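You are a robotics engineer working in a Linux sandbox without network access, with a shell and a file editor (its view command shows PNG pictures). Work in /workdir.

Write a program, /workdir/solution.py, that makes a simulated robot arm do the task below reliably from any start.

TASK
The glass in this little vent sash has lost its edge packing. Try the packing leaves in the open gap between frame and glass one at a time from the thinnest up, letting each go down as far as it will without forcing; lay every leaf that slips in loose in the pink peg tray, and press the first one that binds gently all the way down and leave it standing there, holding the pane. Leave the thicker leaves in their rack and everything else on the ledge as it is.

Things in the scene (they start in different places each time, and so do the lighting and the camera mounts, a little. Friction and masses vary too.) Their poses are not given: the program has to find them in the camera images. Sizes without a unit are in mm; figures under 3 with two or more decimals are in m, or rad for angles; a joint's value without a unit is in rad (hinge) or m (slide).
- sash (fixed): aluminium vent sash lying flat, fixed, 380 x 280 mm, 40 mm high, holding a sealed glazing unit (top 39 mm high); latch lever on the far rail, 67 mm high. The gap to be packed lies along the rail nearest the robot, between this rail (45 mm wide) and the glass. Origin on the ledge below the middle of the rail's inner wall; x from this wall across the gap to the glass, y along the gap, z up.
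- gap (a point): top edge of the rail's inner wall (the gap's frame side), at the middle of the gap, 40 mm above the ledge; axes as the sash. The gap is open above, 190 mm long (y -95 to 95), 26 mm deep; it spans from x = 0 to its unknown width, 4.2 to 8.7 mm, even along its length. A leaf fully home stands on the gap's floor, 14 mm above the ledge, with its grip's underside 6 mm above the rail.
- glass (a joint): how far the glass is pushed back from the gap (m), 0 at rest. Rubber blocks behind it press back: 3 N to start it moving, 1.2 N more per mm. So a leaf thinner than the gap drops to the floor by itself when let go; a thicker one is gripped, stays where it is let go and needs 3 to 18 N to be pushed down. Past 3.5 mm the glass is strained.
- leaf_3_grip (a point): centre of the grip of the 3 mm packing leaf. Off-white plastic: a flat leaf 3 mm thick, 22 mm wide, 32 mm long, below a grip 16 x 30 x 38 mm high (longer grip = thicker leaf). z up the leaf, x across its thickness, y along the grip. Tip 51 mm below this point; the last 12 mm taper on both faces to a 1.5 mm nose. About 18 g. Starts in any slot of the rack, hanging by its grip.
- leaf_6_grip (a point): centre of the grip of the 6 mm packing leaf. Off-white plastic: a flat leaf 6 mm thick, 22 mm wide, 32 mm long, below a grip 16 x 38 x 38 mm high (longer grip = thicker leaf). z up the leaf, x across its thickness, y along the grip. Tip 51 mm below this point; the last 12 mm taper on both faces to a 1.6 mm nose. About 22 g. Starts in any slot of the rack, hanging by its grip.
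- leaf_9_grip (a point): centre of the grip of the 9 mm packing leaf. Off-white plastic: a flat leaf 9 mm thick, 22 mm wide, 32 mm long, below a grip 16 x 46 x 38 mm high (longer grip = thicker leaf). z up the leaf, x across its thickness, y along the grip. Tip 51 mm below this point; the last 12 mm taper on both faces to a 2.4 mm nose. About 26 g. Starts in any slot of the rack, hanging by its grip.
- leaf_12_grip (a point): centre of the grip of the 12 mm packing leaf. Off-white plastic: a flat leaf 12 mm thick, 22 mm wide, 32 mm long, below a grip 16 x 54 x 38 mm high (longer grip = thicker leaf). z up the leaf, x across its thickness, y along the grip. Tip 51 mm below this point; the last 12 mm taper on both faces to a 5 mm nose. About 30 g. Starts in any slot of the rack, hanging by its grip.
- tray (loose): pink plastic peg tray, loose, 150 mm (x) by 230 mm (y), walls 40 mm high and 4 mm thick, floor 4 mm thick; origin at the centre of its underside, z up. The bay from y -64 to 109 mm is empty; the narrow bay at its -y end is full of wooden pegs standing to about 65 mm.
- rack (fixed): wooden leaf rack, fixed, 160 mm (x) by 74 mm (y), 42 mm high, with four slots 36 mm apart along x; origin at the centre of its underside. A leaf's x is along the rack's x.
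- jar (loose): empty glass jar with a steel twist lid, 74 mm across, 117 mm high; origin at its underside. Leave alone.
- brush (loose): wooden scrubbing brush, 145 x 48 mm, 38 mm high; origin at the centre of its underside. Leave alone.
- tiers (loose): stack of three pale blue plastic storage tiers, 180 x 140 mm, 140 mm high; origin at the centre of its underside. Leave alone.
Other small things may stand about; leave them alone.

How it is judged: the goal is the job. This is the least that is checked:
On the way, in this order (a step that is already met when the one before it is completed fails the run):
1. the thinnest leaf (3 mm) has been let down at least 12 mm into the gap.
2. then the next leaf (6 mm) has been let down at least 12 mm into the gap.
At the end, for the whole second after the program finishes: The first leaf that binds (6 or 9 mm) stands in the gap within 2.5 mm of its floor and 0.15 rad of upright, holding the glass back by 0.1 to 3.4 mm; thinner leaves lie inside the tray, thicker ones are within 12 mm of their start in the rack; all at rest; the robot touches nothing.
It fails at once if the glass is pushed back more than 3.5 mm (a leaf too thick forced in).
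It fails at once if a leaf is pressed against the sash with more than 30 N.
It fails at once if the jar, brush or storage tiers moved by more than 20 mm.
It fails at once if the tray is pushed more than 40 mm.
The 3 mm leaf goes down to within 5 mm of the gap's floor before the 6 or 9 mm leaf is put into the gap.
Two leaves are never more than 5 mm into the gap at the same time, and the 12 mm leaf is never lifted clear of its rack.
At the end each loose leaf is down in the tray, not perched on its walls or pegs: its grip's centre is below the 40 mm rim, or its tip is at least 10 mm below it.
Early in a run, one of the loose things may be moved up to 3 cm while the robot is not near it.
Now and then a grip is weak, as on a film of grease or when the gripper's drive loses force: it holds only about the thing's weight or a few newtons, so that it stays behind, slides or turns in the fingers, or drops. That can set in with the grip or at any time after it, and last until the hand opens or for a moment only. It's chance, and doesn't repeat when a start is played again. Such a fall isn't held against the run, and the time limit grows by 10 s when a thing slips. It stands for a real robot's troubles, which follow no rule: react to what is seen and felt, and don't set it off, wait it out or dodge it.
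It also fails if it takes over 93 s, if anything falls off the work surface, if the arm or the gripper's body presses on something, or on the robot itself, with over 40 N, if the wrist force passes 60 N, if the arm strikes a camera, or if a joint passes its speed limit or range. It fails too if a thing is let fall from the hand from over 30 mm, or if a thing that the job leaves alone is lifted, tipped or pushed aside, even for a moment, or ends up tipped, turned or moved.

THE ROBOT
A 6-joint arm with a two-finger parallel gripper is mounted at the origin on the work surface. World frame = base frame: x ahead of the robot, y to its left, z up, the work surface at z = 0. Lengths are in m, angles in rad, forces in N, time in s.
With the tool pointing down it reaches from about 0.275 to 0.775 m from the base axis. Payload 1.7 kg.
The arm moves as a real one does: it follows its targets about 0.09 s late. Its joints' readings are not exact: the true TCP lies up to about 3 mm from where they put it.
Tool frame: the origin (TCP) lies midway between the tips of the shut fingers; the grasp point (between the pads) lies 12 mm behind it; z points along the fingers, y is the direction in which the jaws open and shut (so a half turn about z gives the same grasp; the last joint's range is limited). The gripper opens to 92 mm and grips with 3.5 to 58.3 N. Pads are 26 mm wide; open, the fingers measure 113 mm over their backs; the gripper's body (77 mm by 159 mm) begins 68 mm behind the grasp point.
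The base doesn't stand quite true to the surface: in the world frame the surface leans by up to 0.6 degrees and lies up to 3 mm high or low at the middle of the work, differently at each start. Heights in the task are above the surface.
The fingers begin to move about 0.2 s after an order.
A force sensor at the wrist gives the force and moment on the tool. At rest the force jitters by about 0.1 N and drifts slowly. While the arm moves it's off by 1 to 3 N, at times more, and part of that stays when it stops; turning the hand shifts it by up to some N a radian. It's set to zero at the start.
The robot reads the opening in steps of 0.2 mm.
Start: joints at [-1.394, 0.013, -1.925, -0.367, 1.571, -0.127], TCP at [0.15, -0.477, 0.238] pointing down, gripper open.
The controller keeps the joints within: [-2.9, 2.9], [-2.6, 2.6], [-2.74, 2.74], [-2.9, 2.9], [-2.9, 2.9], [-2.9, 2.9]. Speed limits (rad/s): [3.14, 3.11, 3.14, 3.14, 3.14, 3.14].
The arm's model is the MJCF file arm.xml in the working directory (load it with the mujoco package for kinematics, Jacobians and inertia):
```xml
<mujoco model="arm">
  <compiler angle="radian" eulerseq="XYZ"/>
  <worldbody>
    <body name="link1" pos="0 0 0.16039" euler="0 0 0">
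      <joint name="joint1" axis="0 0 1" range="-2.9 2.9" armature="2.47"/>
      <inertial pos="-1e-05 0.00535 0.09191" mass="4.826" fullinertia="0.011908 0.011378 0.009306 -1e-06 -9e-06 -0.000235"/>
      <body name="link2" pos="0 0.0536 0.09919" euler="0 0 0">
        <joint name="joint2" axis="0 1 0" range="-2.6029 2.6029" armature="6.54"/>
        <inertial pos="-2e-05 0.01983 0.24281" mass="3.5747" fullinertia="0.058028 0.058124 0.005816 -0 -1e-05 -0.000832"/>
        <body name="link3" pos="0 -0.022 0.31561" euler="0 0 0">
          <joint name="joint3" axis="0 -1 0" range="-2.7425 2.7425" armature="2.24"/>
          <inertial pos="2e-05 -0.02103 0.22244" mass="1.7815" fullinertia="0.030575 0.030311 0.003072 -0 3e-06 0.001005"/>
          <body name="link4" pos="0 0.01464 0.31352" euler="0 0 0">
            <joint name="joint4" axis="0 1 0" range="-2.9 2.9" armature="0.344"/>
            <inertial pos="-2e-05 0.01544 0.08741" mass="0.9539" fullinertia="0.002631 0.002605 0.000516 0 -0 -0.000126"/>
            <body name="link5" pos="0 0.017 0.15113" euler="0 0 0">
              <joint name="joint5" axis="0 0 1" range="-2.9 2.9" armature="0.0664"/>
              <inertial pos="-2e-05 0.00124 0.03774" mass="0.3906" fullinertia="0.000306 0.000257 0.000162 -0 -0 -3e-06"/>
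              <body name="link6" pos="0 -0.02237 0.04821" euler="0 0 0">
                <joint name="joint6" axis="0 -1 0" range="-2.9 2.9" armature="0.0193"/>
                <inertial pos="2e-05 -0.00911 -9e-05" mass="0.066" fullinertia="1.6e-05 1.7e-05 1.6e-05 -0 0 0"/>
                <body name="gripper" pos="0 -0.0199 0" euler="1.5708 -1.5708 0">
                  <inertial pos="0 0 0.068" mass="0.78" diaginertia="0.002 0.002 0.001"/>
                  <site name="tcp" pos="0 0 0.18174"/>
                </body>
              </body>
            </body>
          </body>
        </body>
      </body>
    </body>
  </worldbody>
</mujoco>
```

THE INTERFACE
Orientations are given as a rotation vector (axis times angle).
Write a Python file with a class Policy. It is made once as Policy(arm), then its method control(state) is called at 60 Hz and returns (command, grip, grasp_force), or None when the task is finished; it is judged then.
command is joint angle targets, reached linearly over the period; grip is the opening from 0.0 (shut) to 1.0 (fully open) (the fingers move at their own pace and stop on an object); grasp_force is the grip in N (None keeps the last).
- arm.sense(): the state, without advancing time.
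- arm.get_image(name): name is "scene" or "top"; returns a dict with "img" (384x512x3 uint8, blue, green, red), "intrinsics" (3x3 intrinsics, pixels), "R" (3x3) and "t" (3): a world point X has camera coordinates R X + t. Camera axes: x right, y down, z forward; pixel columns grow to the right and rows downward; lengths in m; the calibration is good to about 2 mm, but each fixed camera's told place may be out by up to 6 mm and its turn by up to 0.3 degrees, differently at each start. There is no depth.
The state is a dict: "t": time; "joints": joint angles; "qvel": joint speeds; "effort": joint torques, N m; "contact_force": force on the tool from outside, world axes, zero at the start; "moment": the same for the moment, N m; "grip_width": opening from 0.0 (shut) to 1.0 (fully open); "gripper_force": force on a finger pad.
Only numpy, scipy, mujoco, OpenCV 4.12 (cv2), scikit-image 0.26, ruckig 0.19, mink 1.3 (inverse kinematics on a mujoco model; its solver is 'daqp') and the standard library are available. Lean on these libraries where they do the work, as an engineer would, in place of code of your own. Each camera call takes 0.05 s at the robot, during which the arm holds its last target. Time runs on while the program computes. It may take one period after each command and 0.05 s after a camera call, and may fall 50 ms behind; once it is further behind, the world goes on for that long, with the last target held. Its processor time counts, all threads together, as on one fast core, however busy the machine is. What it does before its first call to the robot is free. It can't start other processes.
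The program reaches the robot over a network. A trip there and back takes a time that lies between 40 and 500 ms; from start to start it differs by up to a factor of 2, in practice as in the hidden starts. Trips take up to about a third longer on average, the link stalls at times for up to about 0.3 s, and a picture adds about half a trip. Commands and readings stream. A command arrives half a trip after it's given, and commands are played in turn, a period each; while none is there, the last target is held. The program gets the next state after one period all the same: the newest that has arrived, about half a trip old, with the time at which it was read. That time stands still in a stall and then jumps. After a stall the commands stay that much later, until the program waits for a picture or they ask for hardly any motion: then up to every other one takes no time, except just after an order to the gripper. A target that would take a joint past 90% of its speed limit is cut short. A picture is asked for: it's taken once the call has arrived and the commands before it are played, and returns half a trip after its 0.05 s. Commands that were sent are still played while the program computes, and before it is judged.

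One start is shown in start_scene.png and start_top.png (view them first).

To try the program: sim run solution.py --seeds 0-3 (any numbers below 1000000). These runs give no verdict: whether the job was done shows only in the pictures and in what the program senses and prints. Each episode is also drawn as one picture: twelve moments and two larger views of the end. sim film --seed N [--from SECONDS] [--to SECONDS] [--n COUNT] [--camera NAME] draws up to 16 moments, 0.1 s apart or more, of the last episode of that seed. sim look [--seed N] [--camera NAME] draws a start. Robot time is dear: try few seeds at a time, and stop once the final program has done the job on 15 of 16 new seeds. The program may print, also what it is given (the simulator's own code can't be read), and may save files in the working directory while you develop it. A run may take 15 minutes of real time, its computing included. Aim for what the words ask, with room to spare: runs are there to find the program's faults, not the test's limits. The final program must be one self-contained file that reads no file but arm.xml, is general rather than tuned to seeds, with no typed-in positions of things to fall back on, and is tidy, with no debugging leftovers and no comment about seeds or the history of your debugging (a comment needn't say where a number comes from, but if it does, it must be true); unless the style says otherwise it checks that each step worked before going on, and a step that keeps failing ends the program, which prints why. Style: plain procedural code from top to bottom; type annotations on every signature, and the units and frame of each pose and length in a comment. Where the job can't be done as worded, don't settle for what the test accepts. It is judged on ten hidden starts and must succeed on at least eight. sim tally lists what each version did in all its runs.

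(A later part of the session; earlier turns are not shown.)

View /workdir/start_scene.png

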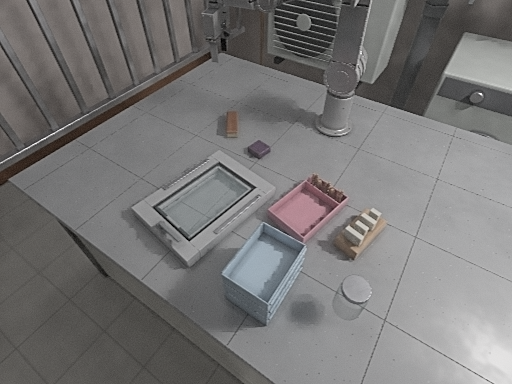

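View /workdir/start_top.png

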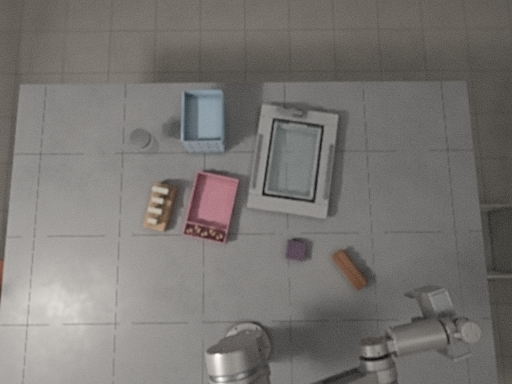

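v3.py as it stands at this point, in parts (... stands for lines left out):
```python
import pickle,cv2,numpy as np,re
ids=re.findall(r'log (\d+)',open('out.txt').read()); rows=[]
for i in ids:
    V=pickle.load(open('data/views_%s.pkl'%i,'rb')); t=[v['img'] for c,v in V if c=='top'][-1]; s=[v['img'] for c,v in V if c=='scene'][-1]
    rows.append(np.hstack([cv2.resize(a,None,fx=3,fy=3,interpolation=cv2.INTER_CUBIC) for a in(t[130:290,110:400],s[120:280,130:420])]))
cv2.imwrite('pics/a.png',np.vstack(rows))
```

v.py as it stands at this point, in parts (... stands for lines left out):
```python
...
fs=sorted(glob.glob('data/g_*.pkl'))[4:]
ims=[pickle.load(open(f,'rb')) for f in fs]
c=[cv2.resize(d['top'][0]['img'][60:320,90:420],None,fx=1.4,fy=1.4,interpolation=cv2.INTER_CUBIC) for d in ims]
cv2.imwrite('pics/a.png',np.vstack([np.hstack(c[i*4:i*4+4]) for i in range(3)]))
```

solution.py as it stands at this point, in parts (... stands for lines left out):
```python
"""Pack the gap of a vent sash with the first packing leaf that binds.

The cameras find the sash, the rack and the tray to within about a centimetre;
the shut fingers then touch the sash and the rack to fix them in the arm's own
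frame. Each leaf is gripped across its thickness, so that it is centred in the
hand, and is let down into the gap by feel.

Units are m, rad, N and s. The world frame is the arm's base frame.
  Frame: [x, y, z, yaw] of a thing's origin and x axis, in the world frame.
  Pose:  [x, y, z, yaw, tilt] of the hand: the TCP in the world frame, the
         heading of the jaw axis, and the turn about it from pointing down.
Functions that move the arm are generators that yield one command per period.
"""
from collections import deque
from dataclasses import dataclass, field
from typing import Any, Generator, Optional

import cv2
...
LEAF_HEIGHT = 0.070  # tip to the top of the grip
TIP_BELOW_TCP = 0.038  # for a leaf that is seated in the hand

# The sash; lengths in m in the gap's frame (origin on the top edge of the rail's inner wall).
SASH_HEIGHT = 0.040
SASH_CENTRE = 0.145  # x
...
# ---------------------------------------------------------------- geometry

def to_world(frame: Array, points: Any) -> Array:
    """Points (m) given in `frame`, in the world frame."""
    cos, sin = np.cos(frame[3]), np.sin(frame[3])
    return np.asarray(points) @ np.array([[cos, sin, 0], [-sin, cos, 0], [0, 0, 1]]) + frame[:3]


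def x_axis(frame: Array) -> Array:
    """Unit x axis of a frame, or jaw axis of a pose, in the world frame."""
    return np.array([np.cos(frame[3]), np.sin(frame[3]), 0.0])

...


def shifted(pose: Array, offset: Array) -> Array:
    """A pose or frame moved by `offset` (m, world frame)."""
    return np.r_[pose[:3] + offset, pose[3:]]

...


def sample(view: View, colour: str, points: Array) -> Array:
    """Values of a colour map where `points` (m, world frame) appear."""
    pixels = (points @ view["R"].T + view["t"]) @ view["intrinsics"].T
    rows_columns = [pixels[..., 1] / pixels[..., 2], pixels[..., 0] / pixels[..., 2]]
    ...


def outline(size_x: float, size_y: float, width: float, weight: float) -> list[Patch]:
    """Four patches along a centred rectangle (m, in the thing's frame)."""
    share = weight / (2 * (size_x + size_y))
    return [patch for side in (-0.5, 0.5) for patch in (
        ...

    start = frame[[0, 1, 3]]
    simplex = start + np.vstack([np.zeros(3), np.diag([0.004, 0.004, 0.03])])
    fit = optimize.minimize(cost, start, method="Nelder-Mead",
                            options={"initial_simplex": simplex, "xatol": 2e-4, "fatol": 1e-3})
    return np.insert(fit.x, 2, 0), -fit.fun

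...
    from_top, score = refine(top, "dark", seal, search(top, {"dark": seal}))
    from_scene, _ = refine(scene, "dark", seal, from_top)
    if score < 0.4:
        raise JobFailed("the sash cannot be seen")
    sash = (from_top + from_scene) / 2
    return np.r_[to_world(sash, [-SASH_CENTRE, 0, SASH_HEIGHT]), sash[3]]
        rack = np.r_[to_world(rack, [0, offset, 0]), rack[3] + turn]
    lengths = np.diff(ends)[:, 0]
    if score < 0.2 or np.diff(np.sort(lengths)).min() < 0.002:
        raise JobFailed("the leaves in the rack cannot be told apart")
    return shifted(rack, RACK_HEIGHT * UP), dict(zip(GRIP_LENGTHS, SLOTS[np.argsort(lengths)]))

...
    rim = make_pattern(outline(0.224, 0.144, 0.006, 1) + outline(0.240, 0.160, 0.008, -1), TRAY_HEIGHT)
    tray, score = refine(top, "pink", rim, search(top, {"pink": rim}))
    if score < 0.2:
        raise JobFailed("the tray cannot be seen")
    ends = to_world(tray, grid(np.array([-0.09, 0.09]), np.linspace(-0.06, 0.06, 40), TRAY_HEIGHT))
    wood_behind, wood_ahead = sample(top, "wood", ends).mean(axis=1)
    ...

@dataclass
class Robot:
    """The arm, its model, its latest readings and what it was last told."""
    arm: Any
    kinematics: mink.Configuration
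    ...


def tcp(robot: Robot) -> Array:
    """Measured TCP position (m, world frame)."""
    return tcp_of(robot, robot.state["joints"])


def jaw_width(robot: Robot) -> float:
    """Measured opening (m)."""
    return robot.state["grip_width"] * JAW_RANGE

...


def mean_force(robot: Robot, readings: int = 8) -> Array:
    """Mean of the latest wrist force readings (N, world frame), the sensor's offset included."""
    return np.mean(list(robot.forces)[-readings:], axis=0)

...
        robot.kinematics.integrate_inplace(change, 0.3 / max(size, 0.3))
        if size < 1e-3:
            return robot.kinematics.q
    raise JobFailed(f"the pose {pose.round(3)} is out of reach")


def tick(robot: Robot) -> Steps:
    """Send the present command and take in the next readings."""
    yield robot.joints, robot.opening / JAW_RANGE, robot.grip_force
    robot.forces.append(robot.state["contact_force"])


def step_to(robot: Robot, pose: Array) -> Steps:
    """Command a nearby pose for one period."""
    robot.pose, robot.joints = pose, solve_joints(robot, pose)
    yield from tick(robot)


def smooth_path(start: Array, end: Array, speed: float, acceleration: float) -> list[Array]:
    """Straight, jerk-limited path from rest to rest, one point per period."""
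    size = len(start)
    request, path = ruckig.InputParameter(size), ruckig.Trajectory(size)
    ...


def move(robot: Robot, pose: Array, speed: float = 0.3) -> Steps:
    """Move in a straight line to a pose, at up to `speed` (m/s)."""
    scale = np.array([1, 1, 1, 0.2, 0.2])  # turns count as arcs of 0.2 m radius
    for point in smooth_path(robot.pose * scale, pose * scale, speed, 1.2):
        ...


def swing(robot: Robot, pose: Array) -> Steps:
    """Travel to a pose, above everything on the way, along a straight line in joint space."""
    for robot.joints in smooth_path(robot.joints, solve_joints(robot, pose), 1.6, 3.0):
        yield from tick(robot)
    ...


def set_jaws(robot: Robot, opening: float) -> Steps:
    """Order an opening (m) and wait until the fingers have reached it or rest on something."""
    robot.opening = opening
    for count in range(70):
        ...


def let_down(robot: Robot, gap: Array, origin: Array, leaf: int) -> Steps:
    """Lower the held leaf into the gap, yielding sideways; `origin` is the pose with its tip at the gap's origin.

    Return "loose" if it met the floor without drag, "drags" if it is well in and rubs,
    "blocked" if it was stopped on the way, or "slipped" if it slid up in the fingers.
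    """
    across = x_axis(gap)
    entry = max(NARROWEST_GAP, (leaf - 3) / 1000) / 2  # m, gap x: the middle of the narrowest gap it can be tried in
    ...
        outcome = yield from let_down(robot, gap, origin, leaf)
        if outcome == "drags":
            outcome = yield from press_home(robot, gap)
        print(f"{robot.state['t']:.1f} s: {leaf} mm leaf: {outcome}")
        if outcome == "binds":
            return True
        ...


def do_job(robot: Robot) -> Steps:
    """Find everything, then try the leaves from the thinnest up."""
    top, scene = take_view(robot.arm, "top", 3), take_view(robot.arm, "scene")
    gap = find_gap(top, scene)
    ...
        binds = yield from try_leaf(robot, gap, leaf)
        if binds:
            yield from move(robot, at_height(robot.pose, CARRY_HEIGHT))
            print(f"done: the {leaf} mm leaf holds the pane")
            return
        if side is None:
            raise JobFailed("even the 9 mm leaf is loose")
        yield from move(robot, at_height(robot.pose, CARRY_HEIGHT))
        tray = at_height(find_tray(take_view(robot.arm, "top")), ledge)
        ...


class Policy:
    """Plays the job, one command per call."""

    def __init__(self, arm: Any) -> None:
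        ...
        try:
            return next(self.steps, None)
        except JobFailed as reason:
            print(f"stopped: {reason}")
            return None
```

```bash
cd /workdir; cp solution.py old1.py; cat > solution.py <<'E'
"""Pack the gap of a vent sash with the first packing leaf that binds.

The cameras find the sash, the rack and the tray to within about a centimetre;
the fingers then touch the sash and the rack to fix them in the arm's own frame.
Each leaf is gripped across its thickness, which centres it in the hand, and is
let down into the gap by feel. One that rubs is let go: if it stays up it binds,
and it is pressed home with the fingertips. A leaf that slips out of the hand
is looked for and picked up again.

Units are m, rad, N and s; a leaf is named by its thickness in mm.
The world frame is the arm's base frame.
  frame: [x, y, z, yaw], a thing's origin and x axis in the world frame.
  pose:  [x, y, z, yaw, tilt] of the hand: the TCP in the world frame, the heading
         of the jaw axis, and the hand's lean from upright to the left of that axis.
Functions that move the arm are generators that yield one command per period.
"""
from collections import deque
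from dataclasses import dataclass, field
from typing import Any, Generator, Optional

import cv2
import mink
import mujoco
import numpy as np
import ruckig
from scipy import ndimage, optimize
from scipy.spatial.transform import Rotation

Array = np.ndarray
View = dict[str, Array]
Patch = tuple[float, float, float, float, float]
Pattern = tuple[Array, Array]
Command = tuple[Array, float, float]
Steps = Generator[Command, None, Any]

PERIOD = 1 / 60  # s
UP = np.array([0.0, 0.0, 1.0])  # world frame
ATTEMPTS = 6  # per leaf
LEDGE = ((0.15, 1.0), (-0.7, 0.7))  # m, the ranges of world x and y that are searched
CARRY_HEIGHT = 0.155  # m, world z of the TCP at which a held leaf clears the rack and the pegs

# The hand; lengths in m along the jaw axis, forces in N.
JAW_RANGE = 0.092
FINGER_THICKNESS = 0.0097  # near the tip
TIGHT_GRIP = 58.0  # keeps a leaf held by the ends of its grip from turning
FIRM_GRIP = 35.0
WORKING_GRIP = 14.0  # a leaf slides in the fingers before it can press too hard
LIGHT_GRIP = 5.0  # leaf and fingers give way at about 10 N

# The leaves; lengths in m in a leaf's frame.
GRIP_LENGTHS = {3: 0.030, 6: 0.038, 9: 0.046, 12: 0.054}
GRIP_THICKNESS = 0.016
LEAF_HEIGHT = 0.070  # from the tip to the top of the grip
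TIP_BELOW_GRIP = 0.051  # from the grip's centre
TIP_BELOW_TCP = 0.038  # for a leaf seated in the upright hand

# The sash; lengths in m in the gap's frame (origin on the top edge of the rail's inner wall, x to the glass).
SASH_HEIGHT = 0.040
SASH_CENTRE = 0.145  # x
RAIL_WIDTH = 0.045
GAP_DEPTH = 0.026
NARROWEST_GAP = 0.0042
GLASS_TOP = -0.001  # z
GLASS_SPOT = 0.070  # x at which a fallen leaf is put down to be gripped anew

# The rack; lengths in m in its frame (origin at the centre of its top, x along the row of slots).
RACK_HEIGHT = 0.042
RACK_LENGTH = 0.160
SLOTS = (np.arange(4) - 1.5) * 0.036  # x
GRIP_TOPS = 0.038  # z

# The tray; lengths in m in its frame (origin at the centre of its underside, x from the pegs to the empty bay).
TRAY_HEIGHT = 0.040
TRAY_FLOOR = 0.004
TRAY_BAY = (-0.064, 0.109, 0.071)  # least x, greatest x, half width


class JobFailed(Exception):
    """The job cannot go on; the message says why."""


class LeafLost(Exception):
    """The leaf is not where it should be; the message says when that showed."""


@dataclass
class Robot:
    """The arm, its model, its latest readings and what it was last told."""
    arm: Any
    kinematics: mink.Configuration
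    state: dict[str, Any]
    joints: Array  # rad, commanded
    pose: Array  # commanded
    opening: float = JAW_RANGE  # m, commanded
    grip_force: float = FIRM_GRIP  # N, commanded
    forces: deque = field(default_factory=lambda: deque(maxlen=8))  # N, world frame, latest last


@dataclass
class Site:
    """What is known of the things on the ledge."""
    gap: Array  # frame
    rack: Array  # frame
    tray: Array  # frame
    slots: dict[int, float]  # m, rack x of each leaf
    camera_error: Array  # m, world frame: where a thing is felt less where the top camera sees it
    before: View  # from above, showing the leaves that are not being handled
    park: Array  # pose that leaves the view from above clear


# ---------------------------------------------------------------- geometry

def to_world(frame: Array, points: Any) -> Array:
    """Points (m) given in `frame`, in the world frame."""
    return np.asarray(points) @ Rotation.from_euler("z", frame[3]).as_matrix().T + frame[:3]


def to_local(frame: Array, points: Array) -> Array:
    """Points (m) given in the world frame, in `frame`."""
    return (points - frame[:3]) @ Rotation.from_euler("z", frame[3]).as_matrix()


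def x_axis(frame: Array) -> Array:
    """Unit x axis of a frame, or jaw axis of a pose, in the world frame."""
    return np.array([np.cos(frame[3]), np.sin(frame[3]), 0.0])


def hand_at(frame: Array, x: float, y: float, z: float, turn: float = 0.0, tilt: float = 0.0) -> Array:
    """Pose with the TCP at x, y, z (m, in `frame`) and the jaw axis turned by `turn` (rad) from the frame's x."""
    return np.r_[to_world(frame, [x, y, z]), frame[3] + turn, tilt]


def shifted(pose: Array, offset: Array) -> Array:
    """A pose or frame moved by `offset` (m, world frame)."""
    return np.r_[pose[:3] + offset, pose[3:]]


def at_height(pose: Array, z: float) -> Array:
    """A pose or frame moved up or down to `z` (m, world frame)."""
    return shifted(pose, (z - pose[2]) * UP)


def grid(xs: Array, ys: Array, z: float) -> Array:
    """Level grid of points (m, in the frame of the arguments), indexed by x, then y."""
    return np.stack(np.meshgrid(xs, ys, [z], indexing="ij"), axis=-1)[:, :, 0]


def over(frame: Array, points: Array, least_x: float, greatest_x: float, half_width: float) -> Array:
    """Which points (m, world frame) lie over a rectangle (m, in `frame`)."""
    local = to_local(frame, points)
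    return (local[..., 0] > least_x) & (local[..., 0] < greatest_x) & (np.abs(local[..., 1]) < half_width)


def surface_height(site: Site, points: Array) -> Array:
    """World z (m) of the ledge, sash, rack or tray under points (m, world frame)."""
    heights = np.full(points.shape[:-1], site.tray[2])
    for frame, rectangle, top in (  # m, in each frame; later ones override earlier ones
            (site.tray, (-0.115, 0.115, 0.075), TRAY_HEIGHT),
            (site.tray, (-0.111, -0.068, 0.071), 0.065),
            (site.tray, TRAY_BAY, TRAY_FLOOR),
            (site.rack, (-0.080, 0.080, 0.037), 0.0),
            (site.rack, (-0.062, 0.062, 0.027), GRIP_TOPS),
            (site.gap, (-RAIL_WIDTH, 0.335, 0.140), 0.0)):
        heights[over(frame, points, *rectangle)] = frame[2] + top
    return heights


# ---------------------------------------------------------------- vision

def take_view(arm: Any, camera: str, frames: int, error: Array) -> View:
    """Colour maps from the mean of some pictures; the camera's place is corrected by `error` (m, world frame)."""
    shots = [arm.get_image(camera) for _ in range(frames)]
    image = np.mean([shot["img"] for shot in shots], axis=0, dtype=np.float32) + 1
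    image /= np.median(image[100:300:3, 100:400:3], axis=(0, 1))  # the grey ledge becomes 1
    blue, green, red = cv2.split(image)
    grey = (blue + green + red) / 3
    yellow = (green - blue) / grey
    return {
        **shots[0],
        "t": shots[0]["t"] - shots[0]["R"] @ error,
        "light": blue,
        "dark": cv2.morphologyEx(np.log(grey), cv2.MORPH_BLACKHAT, np.ones((7, 7))),
        "wood": np.clip((np.minimum(green, red) - blue) / grey / 0.3, 0, 1),
        "pink": np.clip(((red - np.maximum(green, blue)) / grey - 2 * np.maximum(yellow, 0)) / 0.25, 0, 1),
        "cream": np.interp(yellow, [0.015, 0.04, 0.11, 0.15], [0, 1, 1, 0]) * np.clip((green - 0.7) / 0.2, 0, 1),
        "leaf": green + 4 * np.interp(yellow, [0, 0.06, 0.11, 0.15], [0, 0.06, 0.06, 0]),
    }


def sample(view: View, colour: str, points: Array) -> Array:
    """Values of a colour map where `points` (m, world frame) appear."""
    pixels = (points @ view["R"].T + view["t"]) @ view["intrinsics"].T
    rows_columns = [pixels[..., 1] / pixels[..., 2], pixels[..., 0] / pixels[..., 2]]
    return ndimage.map_coordinates(view[colour], rows_columns, order=1, mode="nearest")


def make_pattern(patches: list[Patch], z: float) -> Pattern:
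    """Points and weights from patches (x, y, x size, y size, weight) in a thing's frame, at world height z (m)."""
    points, weights = [], []
    for x, y, size_x, size_y, weight in patches:
        xs, ys = (np.arange(0.001 - size / 2, size / 2, 0.002) for size in (size_x, size_y))
        points.append(grid(x + xs, y + ys, z).reshape(-1, 3))
        weights.append(np.full(len(points[-1]), weight / len(points[-1])))
    return np.vstack(points), np.concatenate(weights)


def outline(size_x: float, size_y: float, width: float, weight: float) -> list[Patch]:
    """Four patches along a centred rectangle (m, in the thing's frame)."""
    share = weight / (2 * (size_x + size_y))
    return [patch for side in (-0.5, 0.5) for patch in (
        (0, side * size_y, size_x, width, share * size_x), (side * size_x, 0, width, size_y, share * size_y))]


def search(view: View, patterns: dict[str, Pattern]) -> Array:
    """Rough frame at z = 0, x axis away from the robot, where the patterns best match their colour maps."""
    cell = 0.004  # m
    xs, ys = (np.arange(*limits, cell) for limits in LEDGE)
    maps = {colour: sample(view, colour, grid(xs, ys, points[0, 2])) for colour, (points, _) in patterns.items()}
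    candidates = []
    for yaw in np.arange(-np.pi / 2, np.pi / 2, 0.06):
        scores = 0
        for colour, (points, weights) in patterns.items():
            cells = np.round(to_world(np.array([0, 0, 0, yaw]), points)[:, :2] / cell).astype(int)
            half = np.abs(cells).max(axis=0)
            kernel = np.zeros(2 * half + 1, np.float32)
            np.add.at(kernel, tuple((cells + half).T), weights)
            scores = scores + cv2.filter2D(maps[colour], -1, kernel)
        i, j = np.unravel_index(scores.argmax(), scores.shape)
        candidates.append((scores[i, j], xs[i], ys[j], 0.0, yaw))
    return np.array(max(candidates)[1:])


def refine(view: View, colour: str, pattern: Pattern, frame: Array) -> tuple[Array, float]:
    """The frame at z = 0 near `frame` where a pattern best matches a colour map, and its score."""
    def cost(planar: Array) -> float:
        return -sample(view, colour, to_world(np.insert(planar, 2, 0), pattern[0])) @ pattern[1]

    start = frame[[0, 1, 3]]
    simplex = start + np.vstack([np.zeros(3), np.diag([0.004, 0.004, 0.1])])
    fit = optimize.minimize(cost, start, method="Nelder-Mead",
                            options={"initial_simplex": simplex, "xatol": 2e-4, "fatol": 1e-3})
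    return np.insert(fit.x, 2, 0), -fit.fun


def find_gap(top: View, scene: View) -> list[Array]:
    """The gap's frame as each camera sees it, from the dark line around the glass."""
    seal = make_pattern(outline(0.282, 0.180, 0.004, 1), SASH_HEIGHT)
    from_top, score = refine(top, "dark", seal, search(top, {"dark": seal}))
    if score < 0.4:
        raise JobFailed("the sash cannot be seen")
    from_scene, _ = refine(scene, "dark", seal, from_top)
    return [np.r_[to_world(sash, [-SASH_CENTRE, 0, SASH_HEIGHT]), sash[3]] for sash in (from_top, from_scene)]


def find_rack(top: View) -> tuple[Array, dict[int, float]]:
    """The rack's frame and each leaf's slot (x in m, rack frame), from the lengths of the four light grips."""
    z = RACK_HEIGHT + GRIP_TOPS  # m, world frame
    grips = make_pattern([(x, 0, 0.012, 0.028, 0.25) for x in SLOTS]
                         + [(x + dx, 0, 0.010, 0.028, -0.125) for x in SLOTS for dx in (-0.018, 0.018)], z)
    wood = make_pattern([(0, 0, 0.150, 0.070, 1)], z)
    rack, score = refine(top, "light", grips, search(top, {"light": grips, "wood": wood}))
    xs, ys = np.linspace(-0.004, 0.004, 5), np.arange(-0.040, 0.040, 0.0005)  # m, rack frame, about a slot
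    for _ in range(2):
        ends = []
        for slot in SLOTS:
            profile = sample(top, "light", to_world(rack, grid(slot + xs, ys, z))).mean(axis=0)
            runs, _ = ndimage.label(profile > 0.88 * np.median(profile[np.abs(ys) < 0.010]))
            ends.append(ys[runs == runs[len(ys) // 2]][[0, -1]])
        turn, offset = np.polyfit(SLOTS, np.mean(ends, axis=1), 1)
        rack = np.r_[to_world(rack, [0, offset, 0]), rack[3] + turn]
    lengths = np.diff(ends)[:, 0]  # m
    if score < 0.2 or np.diff(np.sort(lengths)).min() < 0.002:
        raise JobFailed("the leaves in the rack cannot be told apart")
    return at_height(rack, RACK_HEIGHT), dict(zip(GRIP_LENGTHS, SLOTS[np.argsort(lengths)]))


def find_tray(top: View, ledge: float) -> Array:
    """The tray's frame on the ledge at world z = `ledge` (m), from its pink outline and the end with the pegs."""
    rim = make_pattern(outline(0.224, 0.144, 0.006, 1) + outline(0.240, 0.160, 0.008, -1), TRAY_HEIGHT)
    tray, score = refine(top, "pink", rim, search(top, {"pink": rim}))
    if score < 0.2:
        raise JobFailed("the tray cannot be seen")
    ends = to_world(tray, grid(np.array([-0.09, 0.09]), np.linspace(-0.06, 0.06, 40), TRAY_HEIGHT))
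    wood_behind, wood_ahead = sample(top, "wood", ends).mean(axis=1)
    return tray + [0, 0, ledge, np.pi * (wood_ahead > wood_behind)]


def find_leaf(top: View, site: Site, leaf: int) -> tuple[str, Array]:
    """Where the leaf is: in the "rack" or the "gap", or lying "flat" or "on edge".

    Also returns a frame on the surface under its grip's centre, x along the grip's top face and away from the tip.
    """
    slot = to_world(site.rack, grid(site.slots[leaf] + np.linspace(-0.004, 0.004, 5),
                                    np.linspace(-0.010, 0.010, 11), GRIP_TOPS))
    points = grid(*(np.arange(*limits, 0.002) for limits in LEDGE), 0.03)
    fresh = sample(top, "cream", points) - ndimage.maximum_filter(sample(site.before, "cream", points), 5)
    blobs, _ = ndimage.label(ndimage.binary_opening(fresh > 0.5, iterations=2))
    sizes = np.bincount(blobs[blobs > 0], minlength=1)
    if sample(top, "light", slot).mean() > 0.9 * sample(site.before, "light", slot).mean() and sizes.max() < 150:
        return "rack", site.rack
    if sizes.max() < 40:
        raise JobFailed(f"the {leaf} mm leaf cannot be found")

    blob = points[blobs == sizes.argmax()]
    floor, length = np.median(surface_height(site, blob)), GRIP_LENGTHS[leaf]  # m
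    flat = [(0, 0, 0.034, length - 0.004, 0.65), (-0.035, 0, 0.028, 0.018, 0.35),
            (0.023, 0, 0.004, length, -0.18), (-0.055, 0, 0.004, 0.022, -0.10)]
    flat += [patch for side in (-1, 1) for patch in (
        (0, side * (length / 2 + 0.004), 0.038, 0.004, -0.18), (-0.037, side * 0.015, 0.028, 0.004, -0.18))]
    on_edge = [(0, 0, 0.030, 0.012, 1)] + outline(0.048, 0.024, 0.004, -1)
    fits = []
    for posture, pattern, headings, ahead in (
            ("flat", make_pattern(flat, floor + 0.014), np.arange(0, 6.28, 0.785), 0.010),
            ("on edge", make_pattern(on_edge, floor + 0.038), np.arange(0, 3.14, 0.785), 0.0)):
        for yaw in headings:
            start = np.r_[blob.mean(axis=0), yaw]
            frame, score = refine(top, "leaf", pattern, shifted(start, ahead * x_axis(start)))
            fits.append((score, posture, frame))
    _, posture, frame = max(fits, key=lambda fit: fit[0])
    if posture == "on edge" and over(site.gap, frame[:3], -0.012, 0.018, 0.015):
        return "gap", site.gap
    return posture, at_height(frame, floor)


# ---------------------------------------------------------------- motion

def tcp(robot: Robot) -> Array:
    """Measured TCP position (m, world frame)."""
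    robot.kinematics.update(robot.state["joints"])
    return robot.kinematics.data.site("tcp").xpos.copy()


def jaw_width(robot: Robot) -> float:
    """Measured opening (m)."""
    return robot.state["grip_width"] * JAW_RANGE


def mean_force(robot: Robot, readings: int = 8) -> Array:
    """Mean of the latest wrist force readings (N, world frame), the sensor's offset included."""
    return np.mean(list(robot.forces)[-readings:], axis=0)


def check_held(robot: Robot, when: str) -> None:
    """Raise LeafLost unless the shut jaws have a leaf's grip between them."""
    if jaw_width(robot) < GRIP_THICKNESS - 0.002:
        raise LeafLost(when)


def solve_joints(robot: Robot, pose: Array) -> Array:
    """Joint angles (rad) for a pose near the commanded one."""
    rotation = Rotation.from_euler("ZY", [pose[3] + np.pi / 2, pose[4] + np.pi])
    task = mink.FrameTask("tcp", "site", position_cost=1.0, orientation_cost=1.0)
    task.set_target(mink.SE3.from_rotation_and_translation(mink.SO3.from_matrix(rotation.as_matrix()), pose[:3]))
    robot.kinematics.update(robot.joints)
    for _ in range(10):
        change = mink.solve_ik(robot.kinematics, [task], 1.0, "daqp", damping=1e-6, limits=[])
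        robot.kinematics.integrate_inplace(change, 1.0)
        within_range = np.all(np.abs(robot.kinematics.q) < robot.kinematics.model.jnt_range[:, 1] - 0.02)
        if np.abs(change).max() < 1e-3 and within_range:
            return robot.kinematics.q
    raise JobFailed(f"the pose {pose.round(3)} is out of reach")


def tick(robot: Robot) -> Steps:
    """Send the present command and take in the next readings."""
    yield robot.joints, robot.opening / JAW_RANGE, robot.grip_force
    robot.forces.append(robot.state["contact_force"])


def step_to(robot: Robot, pose: Array) -> Steps:
    """Command a nearby pose for one period."""
    robot.pose, robot.joints = pose, solve_joints(robot, pose)
    yield from tick(robot)


def pause(robot: Robot, seconds: float) -> Steps:
    """Hold the present command for a time on the robot's clock."""
    end = robot.state["t"] + seconds
    while robot.state["t"] < end:
        yield from tick(robot)


def settle(robot: Robot, tolerance: float = 0.002) -> Steps:
    """Wait, for a second at most, until the TCP is within `tolerance` (m) of its command and has come to rest."""
    for _ in range(60):
        if np.linalg.norm(tcp(robot) - robot.pose[:3]) < tolerance:
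            break
        yield from tick(robot)
    yield from pause(robot, 0.13)


def smooth_path(start: Array, end: Array, speed: float, acceleration: float) -> list[Array]:
    """Straight, jerk-limited path from rest to rest, one point per period."""
    size = len(start)
    request, path = ruckig.InputParameter(size), ruckig.Trajectory(size)
    request.current_position, request.target_position = list(np.round(start, 7)), list(np.round(end, 7))
    request.max_velocity, request.max_acceleration = [speed] * size, [acceleration] * size
    request.max_jerk = [10 * acceleration] * size
    request.synchronization = ruckig.Synchronization.Phase
    ruckig.Ruckig(size).calculate(request, path)
    times = np.minimum(np.arange(PERIOD, path.duration + 2 * PERIOD, PERIOD), path.duration)
    return [np.array(path.at_time(t)[0]) for t in times]


def move(robot: Robot, pose: Array, speed: float = 0.6) -> Steps:
    """Move in a straight line to a pose, at up to `speed` (m/s)."""
    scale = np.array([1, 1, 1, 0.4, 0.4])  # turns count as arcs of 0.4 m radius
    for point in smooth_path(robot.pose * scale, pose * scale, speed, 1.2):
        yield from step_to(robot, point / scale)


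def move_to_height(robot: Robot, z: float, speed: float = 0.6) -> Steps:
    """Move straight up or down to world z (m), at up to `speed` (m/s)."""
    yield from move(robot, at_height(robot.pose, z), speed)


def carry(robot: Robot, pose: Array) -> Steps:
    """Take the held leaf up and over to above a pose."""
    yield from move_to_height(robot, CARRY_HEIGHT)
    yield from move(robot, at_height(pose, CARRY_HEIGHT))
    check_held(robot, "on the way")


def set_jaws(robot: Robot, opening: float) -> Steps:
    """Order an opening (m) and wait until the fingers have reached it or rest on something."""
    robot.opening = opening
    for count in range(70):
        yield from tick(robot)
        gripping = count > 20 and opening < jaw_width(robot) and robot.state["gripper_force"] > 0.5 * robot.grip_force
        if gripping or abs(jaw_width(robot) - opening) < 0.001:
            break
    yield from pause(robot, 0.05)


def advance(travel: float, measured: float, speed: float, load: float = 0.0) -> float:
    """The next commanded travel (m) at `speed` (m/s) against `load` (N).

    It stays close to the measured travel, so that late readings cannot build up a large force.
    """
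    lead = 0.0005 + 0.2 * speed + max(load, 0.0) / 8000  # m
    return max(travel, min(travel + speed * PERIOD, measured + lead))


def feel(robot: Robot, direction: Array, reach: float, speed: float) -> Steps:
    """Creep along `direction` (world frame) by up to `reach` (m); return the TCP (m, world frame) at contact or None."""
    yield from settle(robot)
    start, zero, travel = robot.pose, mean_force(robot), 0.0
    for _ in range(600):
        position = tcp(robot)
        measured = (position - start[:3]) @ direction
        if (zero - mean_force(robot, 1)) @ direction > 2.5:
            yield from step_to(robot, shifted(start, (measured - 0.002) * direction))
            return position
        if measured > reach:
            break
        travel = advance(travel, measured, speed)
        yield from step_to(robot, shifted(start, travel * direction))
    return None


# ---------------------------------------------------------------- finding the things

def touch_block(robot: Robot, frame: Array, face: float, top: float, name: str) -> Steps:
    """Return a frame corrected in x and z by touching a fixed block whose top is at the frame's z = 0.

    `face` is the x of its near face and `top` the x at which its top is touched (m, in `frame`).
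    The face is found with the back of a finger, which gives way and so shows in the opening.
    """
    opening = 0.028  # m
    robot.opening, robot.grip_force = opening, LIGHT_GRIP
    x, z = face - FINGER_THICKNESS - opening / 2 - 0.014, -0.014  # m, TCP in `frame`
    yield from move(robot, hand_at(frame, x, 0, 0.070))
    yield from move(robot, hand_at(frame, x, 0, z))
    deadline = robot.state["t"] + 4.0
    while jaw_width(robot) > opening - 0.001:
        if x > face - FINGER_THICKNESS + 0.006 or robot.state["t"] > deadline:
            raise JobFailed(f"the side of the {name} was not felt where it was seen")
        x = advance(x, to_local(frame, tcp(robot))[0], 0.025)
        yield from step_to(robot, hand_at(frame, x, 0, z))
    yield from pause(robot, 0.35)
    felt = to_local(frame, tcp(robot))[0] + jaw_width(robot) / 2 + FINGER_THICKNESS
    frame = shifted(frame, (felt - face) * x_axis(frame))

    robot.opening = 0.0
    yield from pause(robot, 0.15)
    yield from move_to_height(robot, frame[2] + 0.012)
    yield from move(robot, hand_at(frame, top, 0, 0.012))
    contact = yield from feel(robot, -UP, 0.024, 0.007)
    if contact is None:
        raise JobFailed(f"the top of the {name} was not felt where it was seen")
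    yield from move_to_height(robot, contact[2] + 0.065)
    return at_height(frame, contact[2])


def survey(robot: Robot) -> Steps:
    """Find the sash, the rack, the leaves and the tray; return the Site."""
    park = robot.pose
    top = take_view(robot.arm, "top", 3, np.zeros(3))
    from_top, from_scene = find_gap(top, take_view(robot.arm, "scene", 1, np.zeros(3)))
    rack, slots = find_rack(top)
    tray = find_tray(top, 0.0)

    gap = yield from touch_block(robot, (from_top + from_scene) / 2, -RAIL_WIDTH, -RAIL_WIDTH / 2, "sash")
    error = (gap - from_top)[:3] * [1, 1, 0]
    top["t"] = top["t"] - top["R"] @ error
    rack = yield from touch_block(robot, shifted(rack, error), -RACK_LENGTH / 2, -RACK_LENGTH / 2, "rack")
    ledge = (gap[2] - SASH_HEIGHT + rack[2] - RACK_HEIGHT) / 2  # m, world z
    return Site(gap, rack, shifted(tray, error + ledge * UP), slots, error, top, park)


def look_for_leaf(robot: Robot, site: Site, leaf: int) -> Steps:
    """Take the arm out of the picture and return what find_leaf sees."""
    yield from move_to_height(robot, CARRY_HEIGHT)
    yield from move(robot, site.park)
    top = take_view(robot.arm, "top", 2, site.camera_error)
    site.tray = find_tray(top, site.tray[2])
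    return find_leaf(top, site, leaf)


# ---------------------------------------------------------------- taking a leaf

def take_from_rack(robot: Robot, site: Site, leaf: int) -> Steps:
    """Grip the leaf across its thickness, between its neighbours, and lift it out of its slot."""
    robot.opening, robot.grip_force = GRIP_THICKNESS + 0.009, FIRM_GRIP
    yield from move(robot, hand_at(site.rack, site.slots[leaf], 0, GRIP_TOPS + 0.022))
    yield from settle(robot)
    yield from move_to_height(robot, site.rack[2] + 0.009, 0.1)
    yield from set_jaws(robot, 0.0)
    yield from move_to_height(robot, CARRY_HEIGHT, 0.15)
    yield from settle(robot, 0.010)
    check_held(robot, "leaving the rack")


def lift_from_gap(robot: Robot, gap: Array, loose: bool) -> Steps:
    """Draw the held leaf out of the gap: a loose one in yielding fingers, any other one slowly."""
    robot.grip_force, speed = (LIGHT_GRIP, 0.06) if loose else (WORKING_GRIP, 0.02)
    yield from move_to_height(robot, gap[2] + TIP_BELOW_TCP + 0.014, speed)
    robot.grip_force = FIRM_GRIP
    yield from settle(robot)
    check_held(robot, "leaving the gap")


def take_from_gap(robot: Robot, gap: Array, leaf: int, loose: bool) -> Steps:
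    """Take a fresh grip on the leaf that stands in the gap and draw it out."""
    robot.grip_force = LIGHT_GRIP
    yield from set_jaws(robot, GRIP_THICKNESS + 0.030)
    yield from move(robot, hand_at(gap, leaf / 2000, 0, LEAF_HEIGHT + 0.005))
    yield from move_to_height(robot, gap[2] + 0.018, 0.1)
    yield from set_jaws(robot, 0.0)
    check_held(robot, "gripping it in the gap")
    yield from lift_from_gap(robot, gap, loose)


def pick_up(robot: Robot, site: Site, spot: Array, width: float) -> Steps:
    """Pick up a fallen leaf from above by its grip, which is `width` (m) wide across the x axis of `spot`."""
    hand = np.r_[spot[:3], (spot[3] + np.pi / 2) % np.pi, 0.0]
    for spare, offset in ((0.018, 0), (0.014, 0.003), (0.014, -0.003), (0.010, 0.003), (0.010, -0.003)):  # m, hand x
        finger = (width + spare) / 2 + np.linspace(0, FINGER_THICKNESS + 0.001, 5)
        under = to_world(hand, grid(offset + np.r_[finger, -finger], np.linspace(-0.014, 0.014, 9), 0))
        if surface_height(site, under).max() < spot[2] + 0.005:
            break
    else:
        raise JobFailed("there is no room for the fingers beside the fallen leaf")
    robot.opening, robot.grip_force = width + spare, FIRM_GRIP
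    yield from move(robot, at_height(hand_at(hand, offset, 0, 0), CARRY_HEIGHT))
    yield from move_to_height(robot, spot[2] + 0.020)
    contact = yield from feel(robot, -UP, 0.028, 0.009)
    if contact is None:
        raise LeafLost("reaching for it")
    yield from set_jaws(robot, 0.0)
    check_held(robot, "picking it up")


def put_on_glass(robot: Robot, gap: Array, turn: float) -> Steps:
    """Set a picked-up leaf down on the glass, with the jaw axis turned by `turn` (rad) from the gap's x."""
    width = jaw_width(robot)
    yield from carry(robot, hand_at(gap, GLASS_SPOT, 0, 0, turn))
    robot.grip_force = LIGHT_GRIP
    yield from move_to_height(robot, gap[2] + GLASS_TOP + 0.003, 0.15)
    yield from settle(robot, 0.003)
    check_held(robot, "over the glass")
    yield from set_jaws(robot, width + 0.020)


def tip_over(robot: Robot, gap: Array) -> Steps:
    """Stand a leaf picked up on edge on the glass and push it over, so that it lies flat."""
    yield from put_on_glass(robot, gap, 0.0)
    robot.opening = JAW_RANGE
    yield from move_to_height(robot, gap[2] + 0.024)
    yield from move(robot, shifted(robot.pose, 0.060 * x_axis(gap)), 0.08)


def turn_upright(robot: Robot, gap: Array, leaf: int, spot: Array) -> Steps:
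    """Turn a leaf picked up flat at `spot` upright; return the pose that puts its tip at the gap's origin.

    It is put down on the glass and gripped again with the hand leaning 45 degrees one way;
    leaning 45 degrees the other way then stands it up. Its tip is found by touching the rail.
    """
    lean, across, turn = np.pi / 4, x_axis(gap), np.pi / 2
    grip_to_the_left = np.sin(spot[3] - robot.pose[3]) > 0
    yield from put_on_glass(robot, gap, np.pi if grip_to_the_left else 0.0)
    yield from move_to_height(robot, gap[2] + 0.035)
    yield from move(robot, hand_at(gap, GLASS_SPOT, 0, 0.035, np.pi, lean))
    robot.grip_force = TIGHT_GRIP
    above_middle = 0.004  # m, of the TCP over the lying leaf's middle plane
    yield from move_to_height(robot, gap[2] + GLASS_TOP + GRIP_THICKNESS / 2 + above_middle, 0.05)
    yield from set_jaws(robot, 0.0)
    yield from move_to_height(robot, gap[2] + TIP_BELOW_GRIP + 0.020)

    origin = hand_at(gap, above_middle, 0, TIP_BELOW_GRIP, turn, -lean)
    yield from move(robot, shifted(origin, -0.030 * across + 0.020 * UP), 0.4)
    yield from move_to_height(robot, origin[2] + 0.009)
    check_held(robot, "turning it upright")
    on_rail = yield from feel(robot, -UP, 0.018, 0.005)
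    if on_rail is not None:
        origin = at_height(origin, on_rail[2])
        face = -RAIL_WIDTH - leaf / 2000  # m, gap x of the leaf when it lies against the rail's outer face
        yield from move_to_height(robot, origin[2] + 0.008)
        yield from move(robot, shifted(origin, (face - 0.006) * across + 0.008 * UP))
        yield from move_to_height(robot, origin[2] - 0.018, 0.06)
        at_face = yield from feel(robot, across, 0.012, 0.005)
        if at_face is not None:
            yield from move(robot, shifted(robot.pose, -0.003 * across))
            yield from move_to_height(robot, origin[2] + 0.008)
            return shifted(origin, ((at_face - origin[:3]) @ across - face) * across)
    yield from move_to_height(robot, origin[2] + 0.010)
    yield from move(robot, hand_at(gap, GLASS_SPOT, 0, TIP_BELOW_GRIP + 0.010, turn, -lean))
    yield from move_to_height(robot, gap[2] + 0.025, 0.05)
    yield from set_jaws(robot, JAW_RANGE)
    raise LeafLost("feeling for the rail with it")


# ---------------------------------------------------------------- trying a leaf

def seat_leaf(robot: Robot, gap: Array) -> Steps:
    """Stand the held leaf on the rail under a light grip, so that it slides to a known height in the hand.

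    Return the pose that puts its tip at the gap's origin.
    """
    seated = hand_at(gap, -0.008, 0, TIP_BELOW_TCP - 0.001)
    yield from carry(robot, seated)
    robot.grip_force = LIGHT_GRIP
    yield from move_to_height(robot, seated[2] + 0.011, 0.12)
    yield from settle(robot, 0.003)
    zero = mean_force(robot)
    yield from move(robot, seated, 0.03)
    yield from settle(robot, 0.0035)
    check_held(robot, "over the rail")
    if (mean_force(robot, 4) - zero)[2] < 2.5:
        print(f"{robot.state['t']:.1f} s: the grip feels weak; gripping again")
        yield from set_jaws(robot, GRIP_THICKNESS + 0.003)
        yield from set_jaws(robot, 0.0)
        check_held(robot, "over the rail")
    origin = hand_at(gap, 0, 0, tcp(robot)[2] - gap[2])
    yield from move_to_height(robot, origin[2] + 0.008)
    robot.grip_force = WORKING_GRIP
    return origin


def let_down(robot: Robot, gap: Array, origin: Array, leaf: int) -> Steps:
    """Lower the held leaf into the gap, yielding sideways; `origin` is the pose with its tip at the gap's origin.

    Return "loose" if it met the floor without drag, "drags" if it is well in and rubs,
    "missed" if it did not enter, or "slipped" if it slid up in the fingers.
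    """
    across = x_axis(gap)
    entry = max(NARROWEST_GAP, (leaf - 3) / 1000) / 2  # m, gap x: middle of the narrowest gap it can be tried in
    inside = max(entry, leaf / 2000 + 0.0001)  # m, gap x: just clear of the rail
    depth, give = -0.008, 0.0  # m, gap frame: commanded depth of the tip, and its yield in x
    yield from move(robot, shifted(origin, entry * across - depth * UP))
    yield from settle(robot)
    zero, deadline, test_depth = mean_force(robot), robot.state["t"] + 6.0, 0.015
    while True:
        measured = origin[2] - tcp(robot)[2]
        force = mean_force(robot, 3) - zero
        rubbing = (mean_force(robot) - zero)[2] > 1.5
        if rubbing:
            test_depth = min(test_depth, measured + 0.008)
        if measured < 0.002 and force[2] > 6.0:
            outcome = "missed"
        elif measured > GAP_DEPTH + 0.003:
            outcome = "slipped"
        elif measured > GAP_DEPTH - 0.0025 and force[2] > 4.0:
            outcome = "loose"
        elif rubbing and test_depth < measured < GAP_DEPTH - 0.0025 or force[2] > 18.0 or robot.state["t"] > deadline:
            outcome = "drags"
        else:
            sideways = force @ across
            give = np.clip(give + 0.0002 * PERIOD * (sideways - np.clip(sideways, -0.5, 0.5)), -0.0015, 0.0015)
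            depth = advance(depth, measured, 0.014 if depth < GAP_DEPTH - 0.001 else 0.004, force[2])
            x = np.interp(depth, [0.003, 0.011], [entry, inside]) + give
            yield from step_to(robot, shifted(origin, x * across - depth * UP))
            continue
        if force[2] > 10.0 or outcome != "drags":
            yield from step_to(robot, at_height(robot.pose, tcp(robot)[2]))
        return outcome


def let_go(robot: Robot, gap: Array, leaf: int) -> Steps:
    """Release the leaf in the gap and bring the hand upright above it."""
    yield from set_jaws(robot, jaw_width(robot) + 0.016)
    yield from move_to_height(robot, gap[2] + LEAF_HEIGHT + abs(robot.pose[4]) * 0.02)
    yield from move(robot, hand_at(gap, leaf / 2000, 0, LEAF_HEIGHT))


def press_home(robot: Robot, gap: Array) -> Steps:
    """Press on the top of the leaf that stands in the gap with the shut fingers.

    Return "binds" if it had stayed up and is now on the floor, "loose" if it had dropped by itself,
    "shallow" if it stands too high to be pressed safely, or "askew" if it did not end at the floor.
    """
    home = gap[2] + LEAF_HEIGHT - GAP_DEPTH  # m, world z of the top of a leaf on the floor
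    robot.grip_force = FIRM_GRIP
    yield from set_jaws(robot, 0.0)
    zero, deadline, drags = mean_force(robot), robot.state["t"] + 8.0, [0.0]
    target, outcome = robot.pose[2] - home, None  # m above home
    while outcome is None:
        height, push = tcp(robot)[2] - home, (mean_force(robot, 3) - zero)[2]
        if 0.0015 < height < 0.005:
            drags.append(push)
        if height > 0.014 and push > 2.5:
            outcome = "shallow"
        elif abs(height) < 0.0015 and push > np.median(drags) + 4.0:
            outcome = "binds" if np.median(drags) > 1.5 else "loose"
        elif height < -0.0015 or push > 23.0 or robot.state["t"] > deadline:
            outcome = "askew"
        else:
            target = -advance(-target, -height, 0.015 if target > 0.004 else 0.004, push)
            yield from step_to(robot, at_height(robot.pose, home + target))
    yield from step_to(robot, at_height(robot.pose, home + height + 0.001))
    yield from move_to_height(robot, gap[2] + LEAF_HEIGHT)
    print(f"{robot.state['t']:.1f} s: pressed to {height * 1000:.1f} mm over the floor against {np.median(drags):.1f} N")
    return outcome


def square_up(robot: Robot, gap: Array, leaf: int) -> Steps:
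    """Straighten a leaf that leans along the gap by closing the jaws on the ends of its grip."""
    robot.opening, robot.grip_force = JAW_RANGE, FIRM_GRIP
    yield from move(robot, hand_at(gap, leaf / 2000, 0, LEAF_HEIGHT, np.pi / 2))
    yield from move_to_height(robot, gap[2] + 0.020, 0.1)
    yield from set_jaws(robot, 0.0)
    check_held(robot, "straightening it")
    yield from let_go(robot, gap, leaf)


def try_leaf(robot: Robot, gap: Array, origin: Array, leaf: int) -> Steps:
    """Try the held leaf in the gap; return "binds" with it home, "loose", or what went wrong."""
    outcome = yield from let_down(robot, gap, origin, leaf)
    leaning = abs(robot.pose[4]) > 0.1
    if outcome == "missed" and not leaning:
        return outcome
    if outcome != "loose" or leaning:
        yield from let_go(robot, gap, leaf)
    if outcome == "drags":
        outcome = yield from press_home(robot, gap)
    if outcome == "askew":
        yield from square_up(robot, gap, leaf)
        outcome = yield from press_home(robot, gap)
        outcome = "unclear" if outcome == "loose" else outcome  # the first press may have pushed it down
    return outcome


# ---------------------------------------------------------------- the tray

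def lay_in_tray(robot: Robot, site: Site, leaf: int) -> Steps:
    """Stand the upright leaf in the tray and let it down along the opening finger."""
    site.tray = tray = find_tray(take_view(robot.arm, "top", 1, site.camera_error), site.tray[2])
    x, y = -0.030, (0.036 if leaf == 3 else -0.036)  # m, tray frame: where its tip goes
    yield from carry(robot, hand_at(tray, x, y, 0))
    robot.grip_force = LIGHT_GRIP
    yield from move(robot, hand_at(tray, x, y, TRAY_FLOOR + TIP_BELOW_TCP + 0.008), 0.15)
    yield from move(robot, hand_at(tray, x, y, TRAY_FLOOR + TIP_BELOW_TCP - 0.002), 0.03)
    yield from set_jaws(robot, GRIP_THICKNESS + 0.010)
    yield from move(robot, shifted(robot.pose, 0.010 * x_axis(tray)))
    leaning = np.r_[robot.pose[:3], robot.opening]  # m: TCP in the world frame, and opening
    lying = np.r_[to_world(tray, [x + 0.035, y, TRAY_FLOOR + 0.020]), 0.088]
    for point in smooth_path(leaning, lying, 0.08, 0.4):
        robot.opening = point[3]
        yield from step_to(robot, np.r_[point[:3], robot.pose[3:]])
    yield from pause(robot, 0.2)


def put_in_tray(robot: Robot, site: Site) -> Steps:
    """Set a picked-up leaf down, as it lay, across the far end of the tray."""
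    width = jaw_width(robot)
    yield from carry(robot, hand_at(site.tray, 0.064, 0, 0))
    robot.grip_force = LIGHT_GRIP
    yield from move_to_height(robot, site.tray[2] + TRAY_FLOOR + 0.022, 0.15)
    yield from feel(robot, -UP, 0.026, 0.012)
    yield from set_jaws(robot, width + 0.008)


def check_tray(robot: Robot, site: Site) -> Steps:
    """Go over to the rack and raise LeafLost unless one more leaf is seen in the tray's bay."""
    yield from move_to_height(robot, site.rack[2] + GRIP_TOPS + 0.035)
    yield from move(robot, hand_at(site.rack, 0, 0, GRIP_TOPS + 0.030))
    top = take_view(robot.arm, "top", 1, site.camera_error)
    least, greatest, half = TRAY_BAY
    bay = to_world(site.tray, grid(np.arange(least, greatest, 0.002), np.arange(-half, half, 0.002), 0.02))
    area = np.maximum(sample(top, "cream", bay) - sample(site.before, "cream", bay), 0).sum() * 0.002 ** 2  # m^2
    print("area",area*1e6)
    if area < 300e-6:
        raise LeafLost("looking into the tray")
    site.before["cream"] = np.maximum(site.before["cream"], top["cream"])


# ---------------------------------------------------------------- the job

def deal_with_leaf(robot: Robot, site: Site, leaf: int) -> Steps:
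    """Try one leaf; return True with it pressed home, or False with it loose and in the tray."""
    place, spot, loose = "rack", site.rack, False
    for _ in range(ATTEMPTS):
        try:
            fallen = place in ("flat", "on edge")
            if place == "rack":
                yield from take_from_rack(robot, site, leaf)
            elif place == "gap":
                yield from take_from_gap(robot, site.gap, leaf, loose)
            elif fallen:
                yield from pick_up(robot, site, spot, GRIP_LENGTHS[leaf] if place == "flat" else GRIP_THICKNESS)

            if not loose:
                if place == "on edge":
                    yield from tip_over(robot, site.gap)
                    raise LeafLost("tipping it over")
                if place == "flat":
                    origin = yield from turn_upright(robot, site.gap, leaf, spot)
                else:
                    origin = yield from seat_leaf(robot, site.gap)
                outcome = yield from try_leaf(robot, site.gap, origin, leaf)
                print(f"{robot.state['t']:.1f} s: {leaf} mm leaf: {outcome}")
                if outcome == "binds":
                    return True
                loose = outcome == "loose"
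                if loose and leaf == 9:
                    raise JobFailed("even the 9 mm leaf is loose")
                held = robot.opening == 0 and jaw_width(robot) > GRIP_THICKNESS - 0.002
                if not (held and loose):
                    place = "hand" if held else "gap"
                    continue
                yield from lift_from_gap(robot, site.gap, loose)

            if fallen:
                yield from put_in_tray(robot, site)
            else:
                yield from lay_in_tray(robot, site, leaf)
            yield from check_tray(robot, site)
            return False
        except LeafLost as when:
            lost_at = robot.state["t"]
            place, spot = yield from look_for_leaf(robot, site, leaf)
            print(f"{lost_at:.1f} s: lost the {leaf} mm leaf {when}; found it: {place}")
            if loose and over(site.tray, spot[:3], *np.add(TRAY_BAY, [0.012, -0.012, -0.012])):
                yield from check_tray(robot, site)
                return False
    raise JobFailed(f"the {leaf} mm leaf could not be dealt with in {ATTEMPTS} attempts")


def do_job(robot: Robot) -> Steps:
    """Find everything, then try the leaves from the thinnest up."""
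    site = yield from survey(robot)
    for leaf in (3, 6, 9):
        binds = yield from deal_with_leaf(robot, site, leaf)
        if binds:
            yield from move_to_height(robot, CARRY_HEIGHT)
            print(f"done: the {leaf} mm leaf holds the pane")
            return


class Policy:
    """Plays the job, one command per call."""

    def __init__(self, arm: Any) -> None:
        cv2.setNumThreads(1)
        kinematics = mink.Configuration(mujoco.MjModel.from_xml_path("arm.xml"))
        state = arm.sense()
        kinematics.update(state["joints"])
        hand = kinematics.data.site("tcp")
        jaw_axis = -hand.xmat.reshape(3, 3)[:, 1]
        pose = np.r_[hand.xpos, np.arctan2(jaw_axis[1], jaw_axis[0]), 0.0]
        self.robot = Robot(arm, kinematics, state, state["joints"].copy(), pose)
        self.steps = do_job(self.robot)

    def control(self, state: dict[str, Any]) -> Optional[Command]:
        self.robot.state = state
        try:
            return next(self.steps, None)
        except (JobFailed, LeafLost) as reason:
            print(f"stopped: {reason}")
            return None
E
cat > t1.py <<'E'
import pickle,cv2,numpy as np,time
from solution import *
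class A:
    def __init__(s,v): s.v=v
    def get_image(s,c): return s.v
out=[]
for i in ['15235397','15235399','15235428']:
    V=pickle.load(open('data/views_%s.pkl'%i,'rb')); T=[take_view(A(v),'top',1,np.zeros(3)) for c,v in V if c=='top']; S=take_view(A(V[1][1]),'s',1,np.zeros(3))
    g=find_gap(T[0],S)[0]; r,sl=find_rack(T[0]); site=Site(g,r,find_tray(T[0],0),sl,np.zeros(3),T[0],None); row=[]
    for leaf,v in zip((3,6,9),T[1:]):
        t=time.time()
        try: p,f=find_leaf(v,site,leaf)
        except JobFailed as e: p,f=str(e),g
        print(i,leaf,p,f.round(3),round(time.time()-t,2))
        site.before['cream']=np.maximum(site.before['cream'],v['cream'])
        im=cv2.resize(v['img'],None,fx=5,fy=5,interpolation=cv2.INTER_CUBIC); L=GRIP_LENGTHS[leaf]/2
        P=[(.019,L),(-.019,L),(-.019,.011),(-.051,.011),(-.051,-.011),(-.019,-.011),(-.019,-L),(.019,-L)] if p=='flat' else [(.019,.008),(-.019,.008),(-.019,-.008),(.019,-.008)]
        q=(to_world(f,np.c_[P,np.full(len(P),.014 if p=='flat' else .038)])@v['R'].T+v['t'])@v['intrinsics'].T; q=(q[:,:2]/q[:,2:]+.5)*5
        cv2.polylines(im,[q.astype('int32')],True,(0,255,0)); c=q.mean(0).astype(int); row.append(im[c[1]-150:c[1]+150,c[0]-150:c[0]+150])
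    out.append(np.hstack(row))
cv2.imwrite('pics/a.png',np.vstack(out))
E
python3 t1.py
```

View /workdir/pics/a.png

```text
15235397 3 flat [ 0.53  -0.189  0.04   0.001] 0.17
15235397 6 flat [ 0.52  -0.251  0.04   5.17 ] 0.17
15235397 9 on edge [ 0.461 -0.247  0.04   1.7  ] 0.18
15235399 3 flat [ 0.512 -0.138  0.04   4.694] 0.27
15235399 6 rack [0.525 0.341 0.042 0.029] 0.07
15235399 9 rack [0.525 0.341 0.042 0.029] 0.07
15235428 3 flat [ 0.401 -0.162  0.     0.864] 0.26
15235428 6 flat [0.609 0.141 0.    2.678] 0.25
15235428 9 flat [ 0.412 -0.153  0.     0.128] 0.29
```

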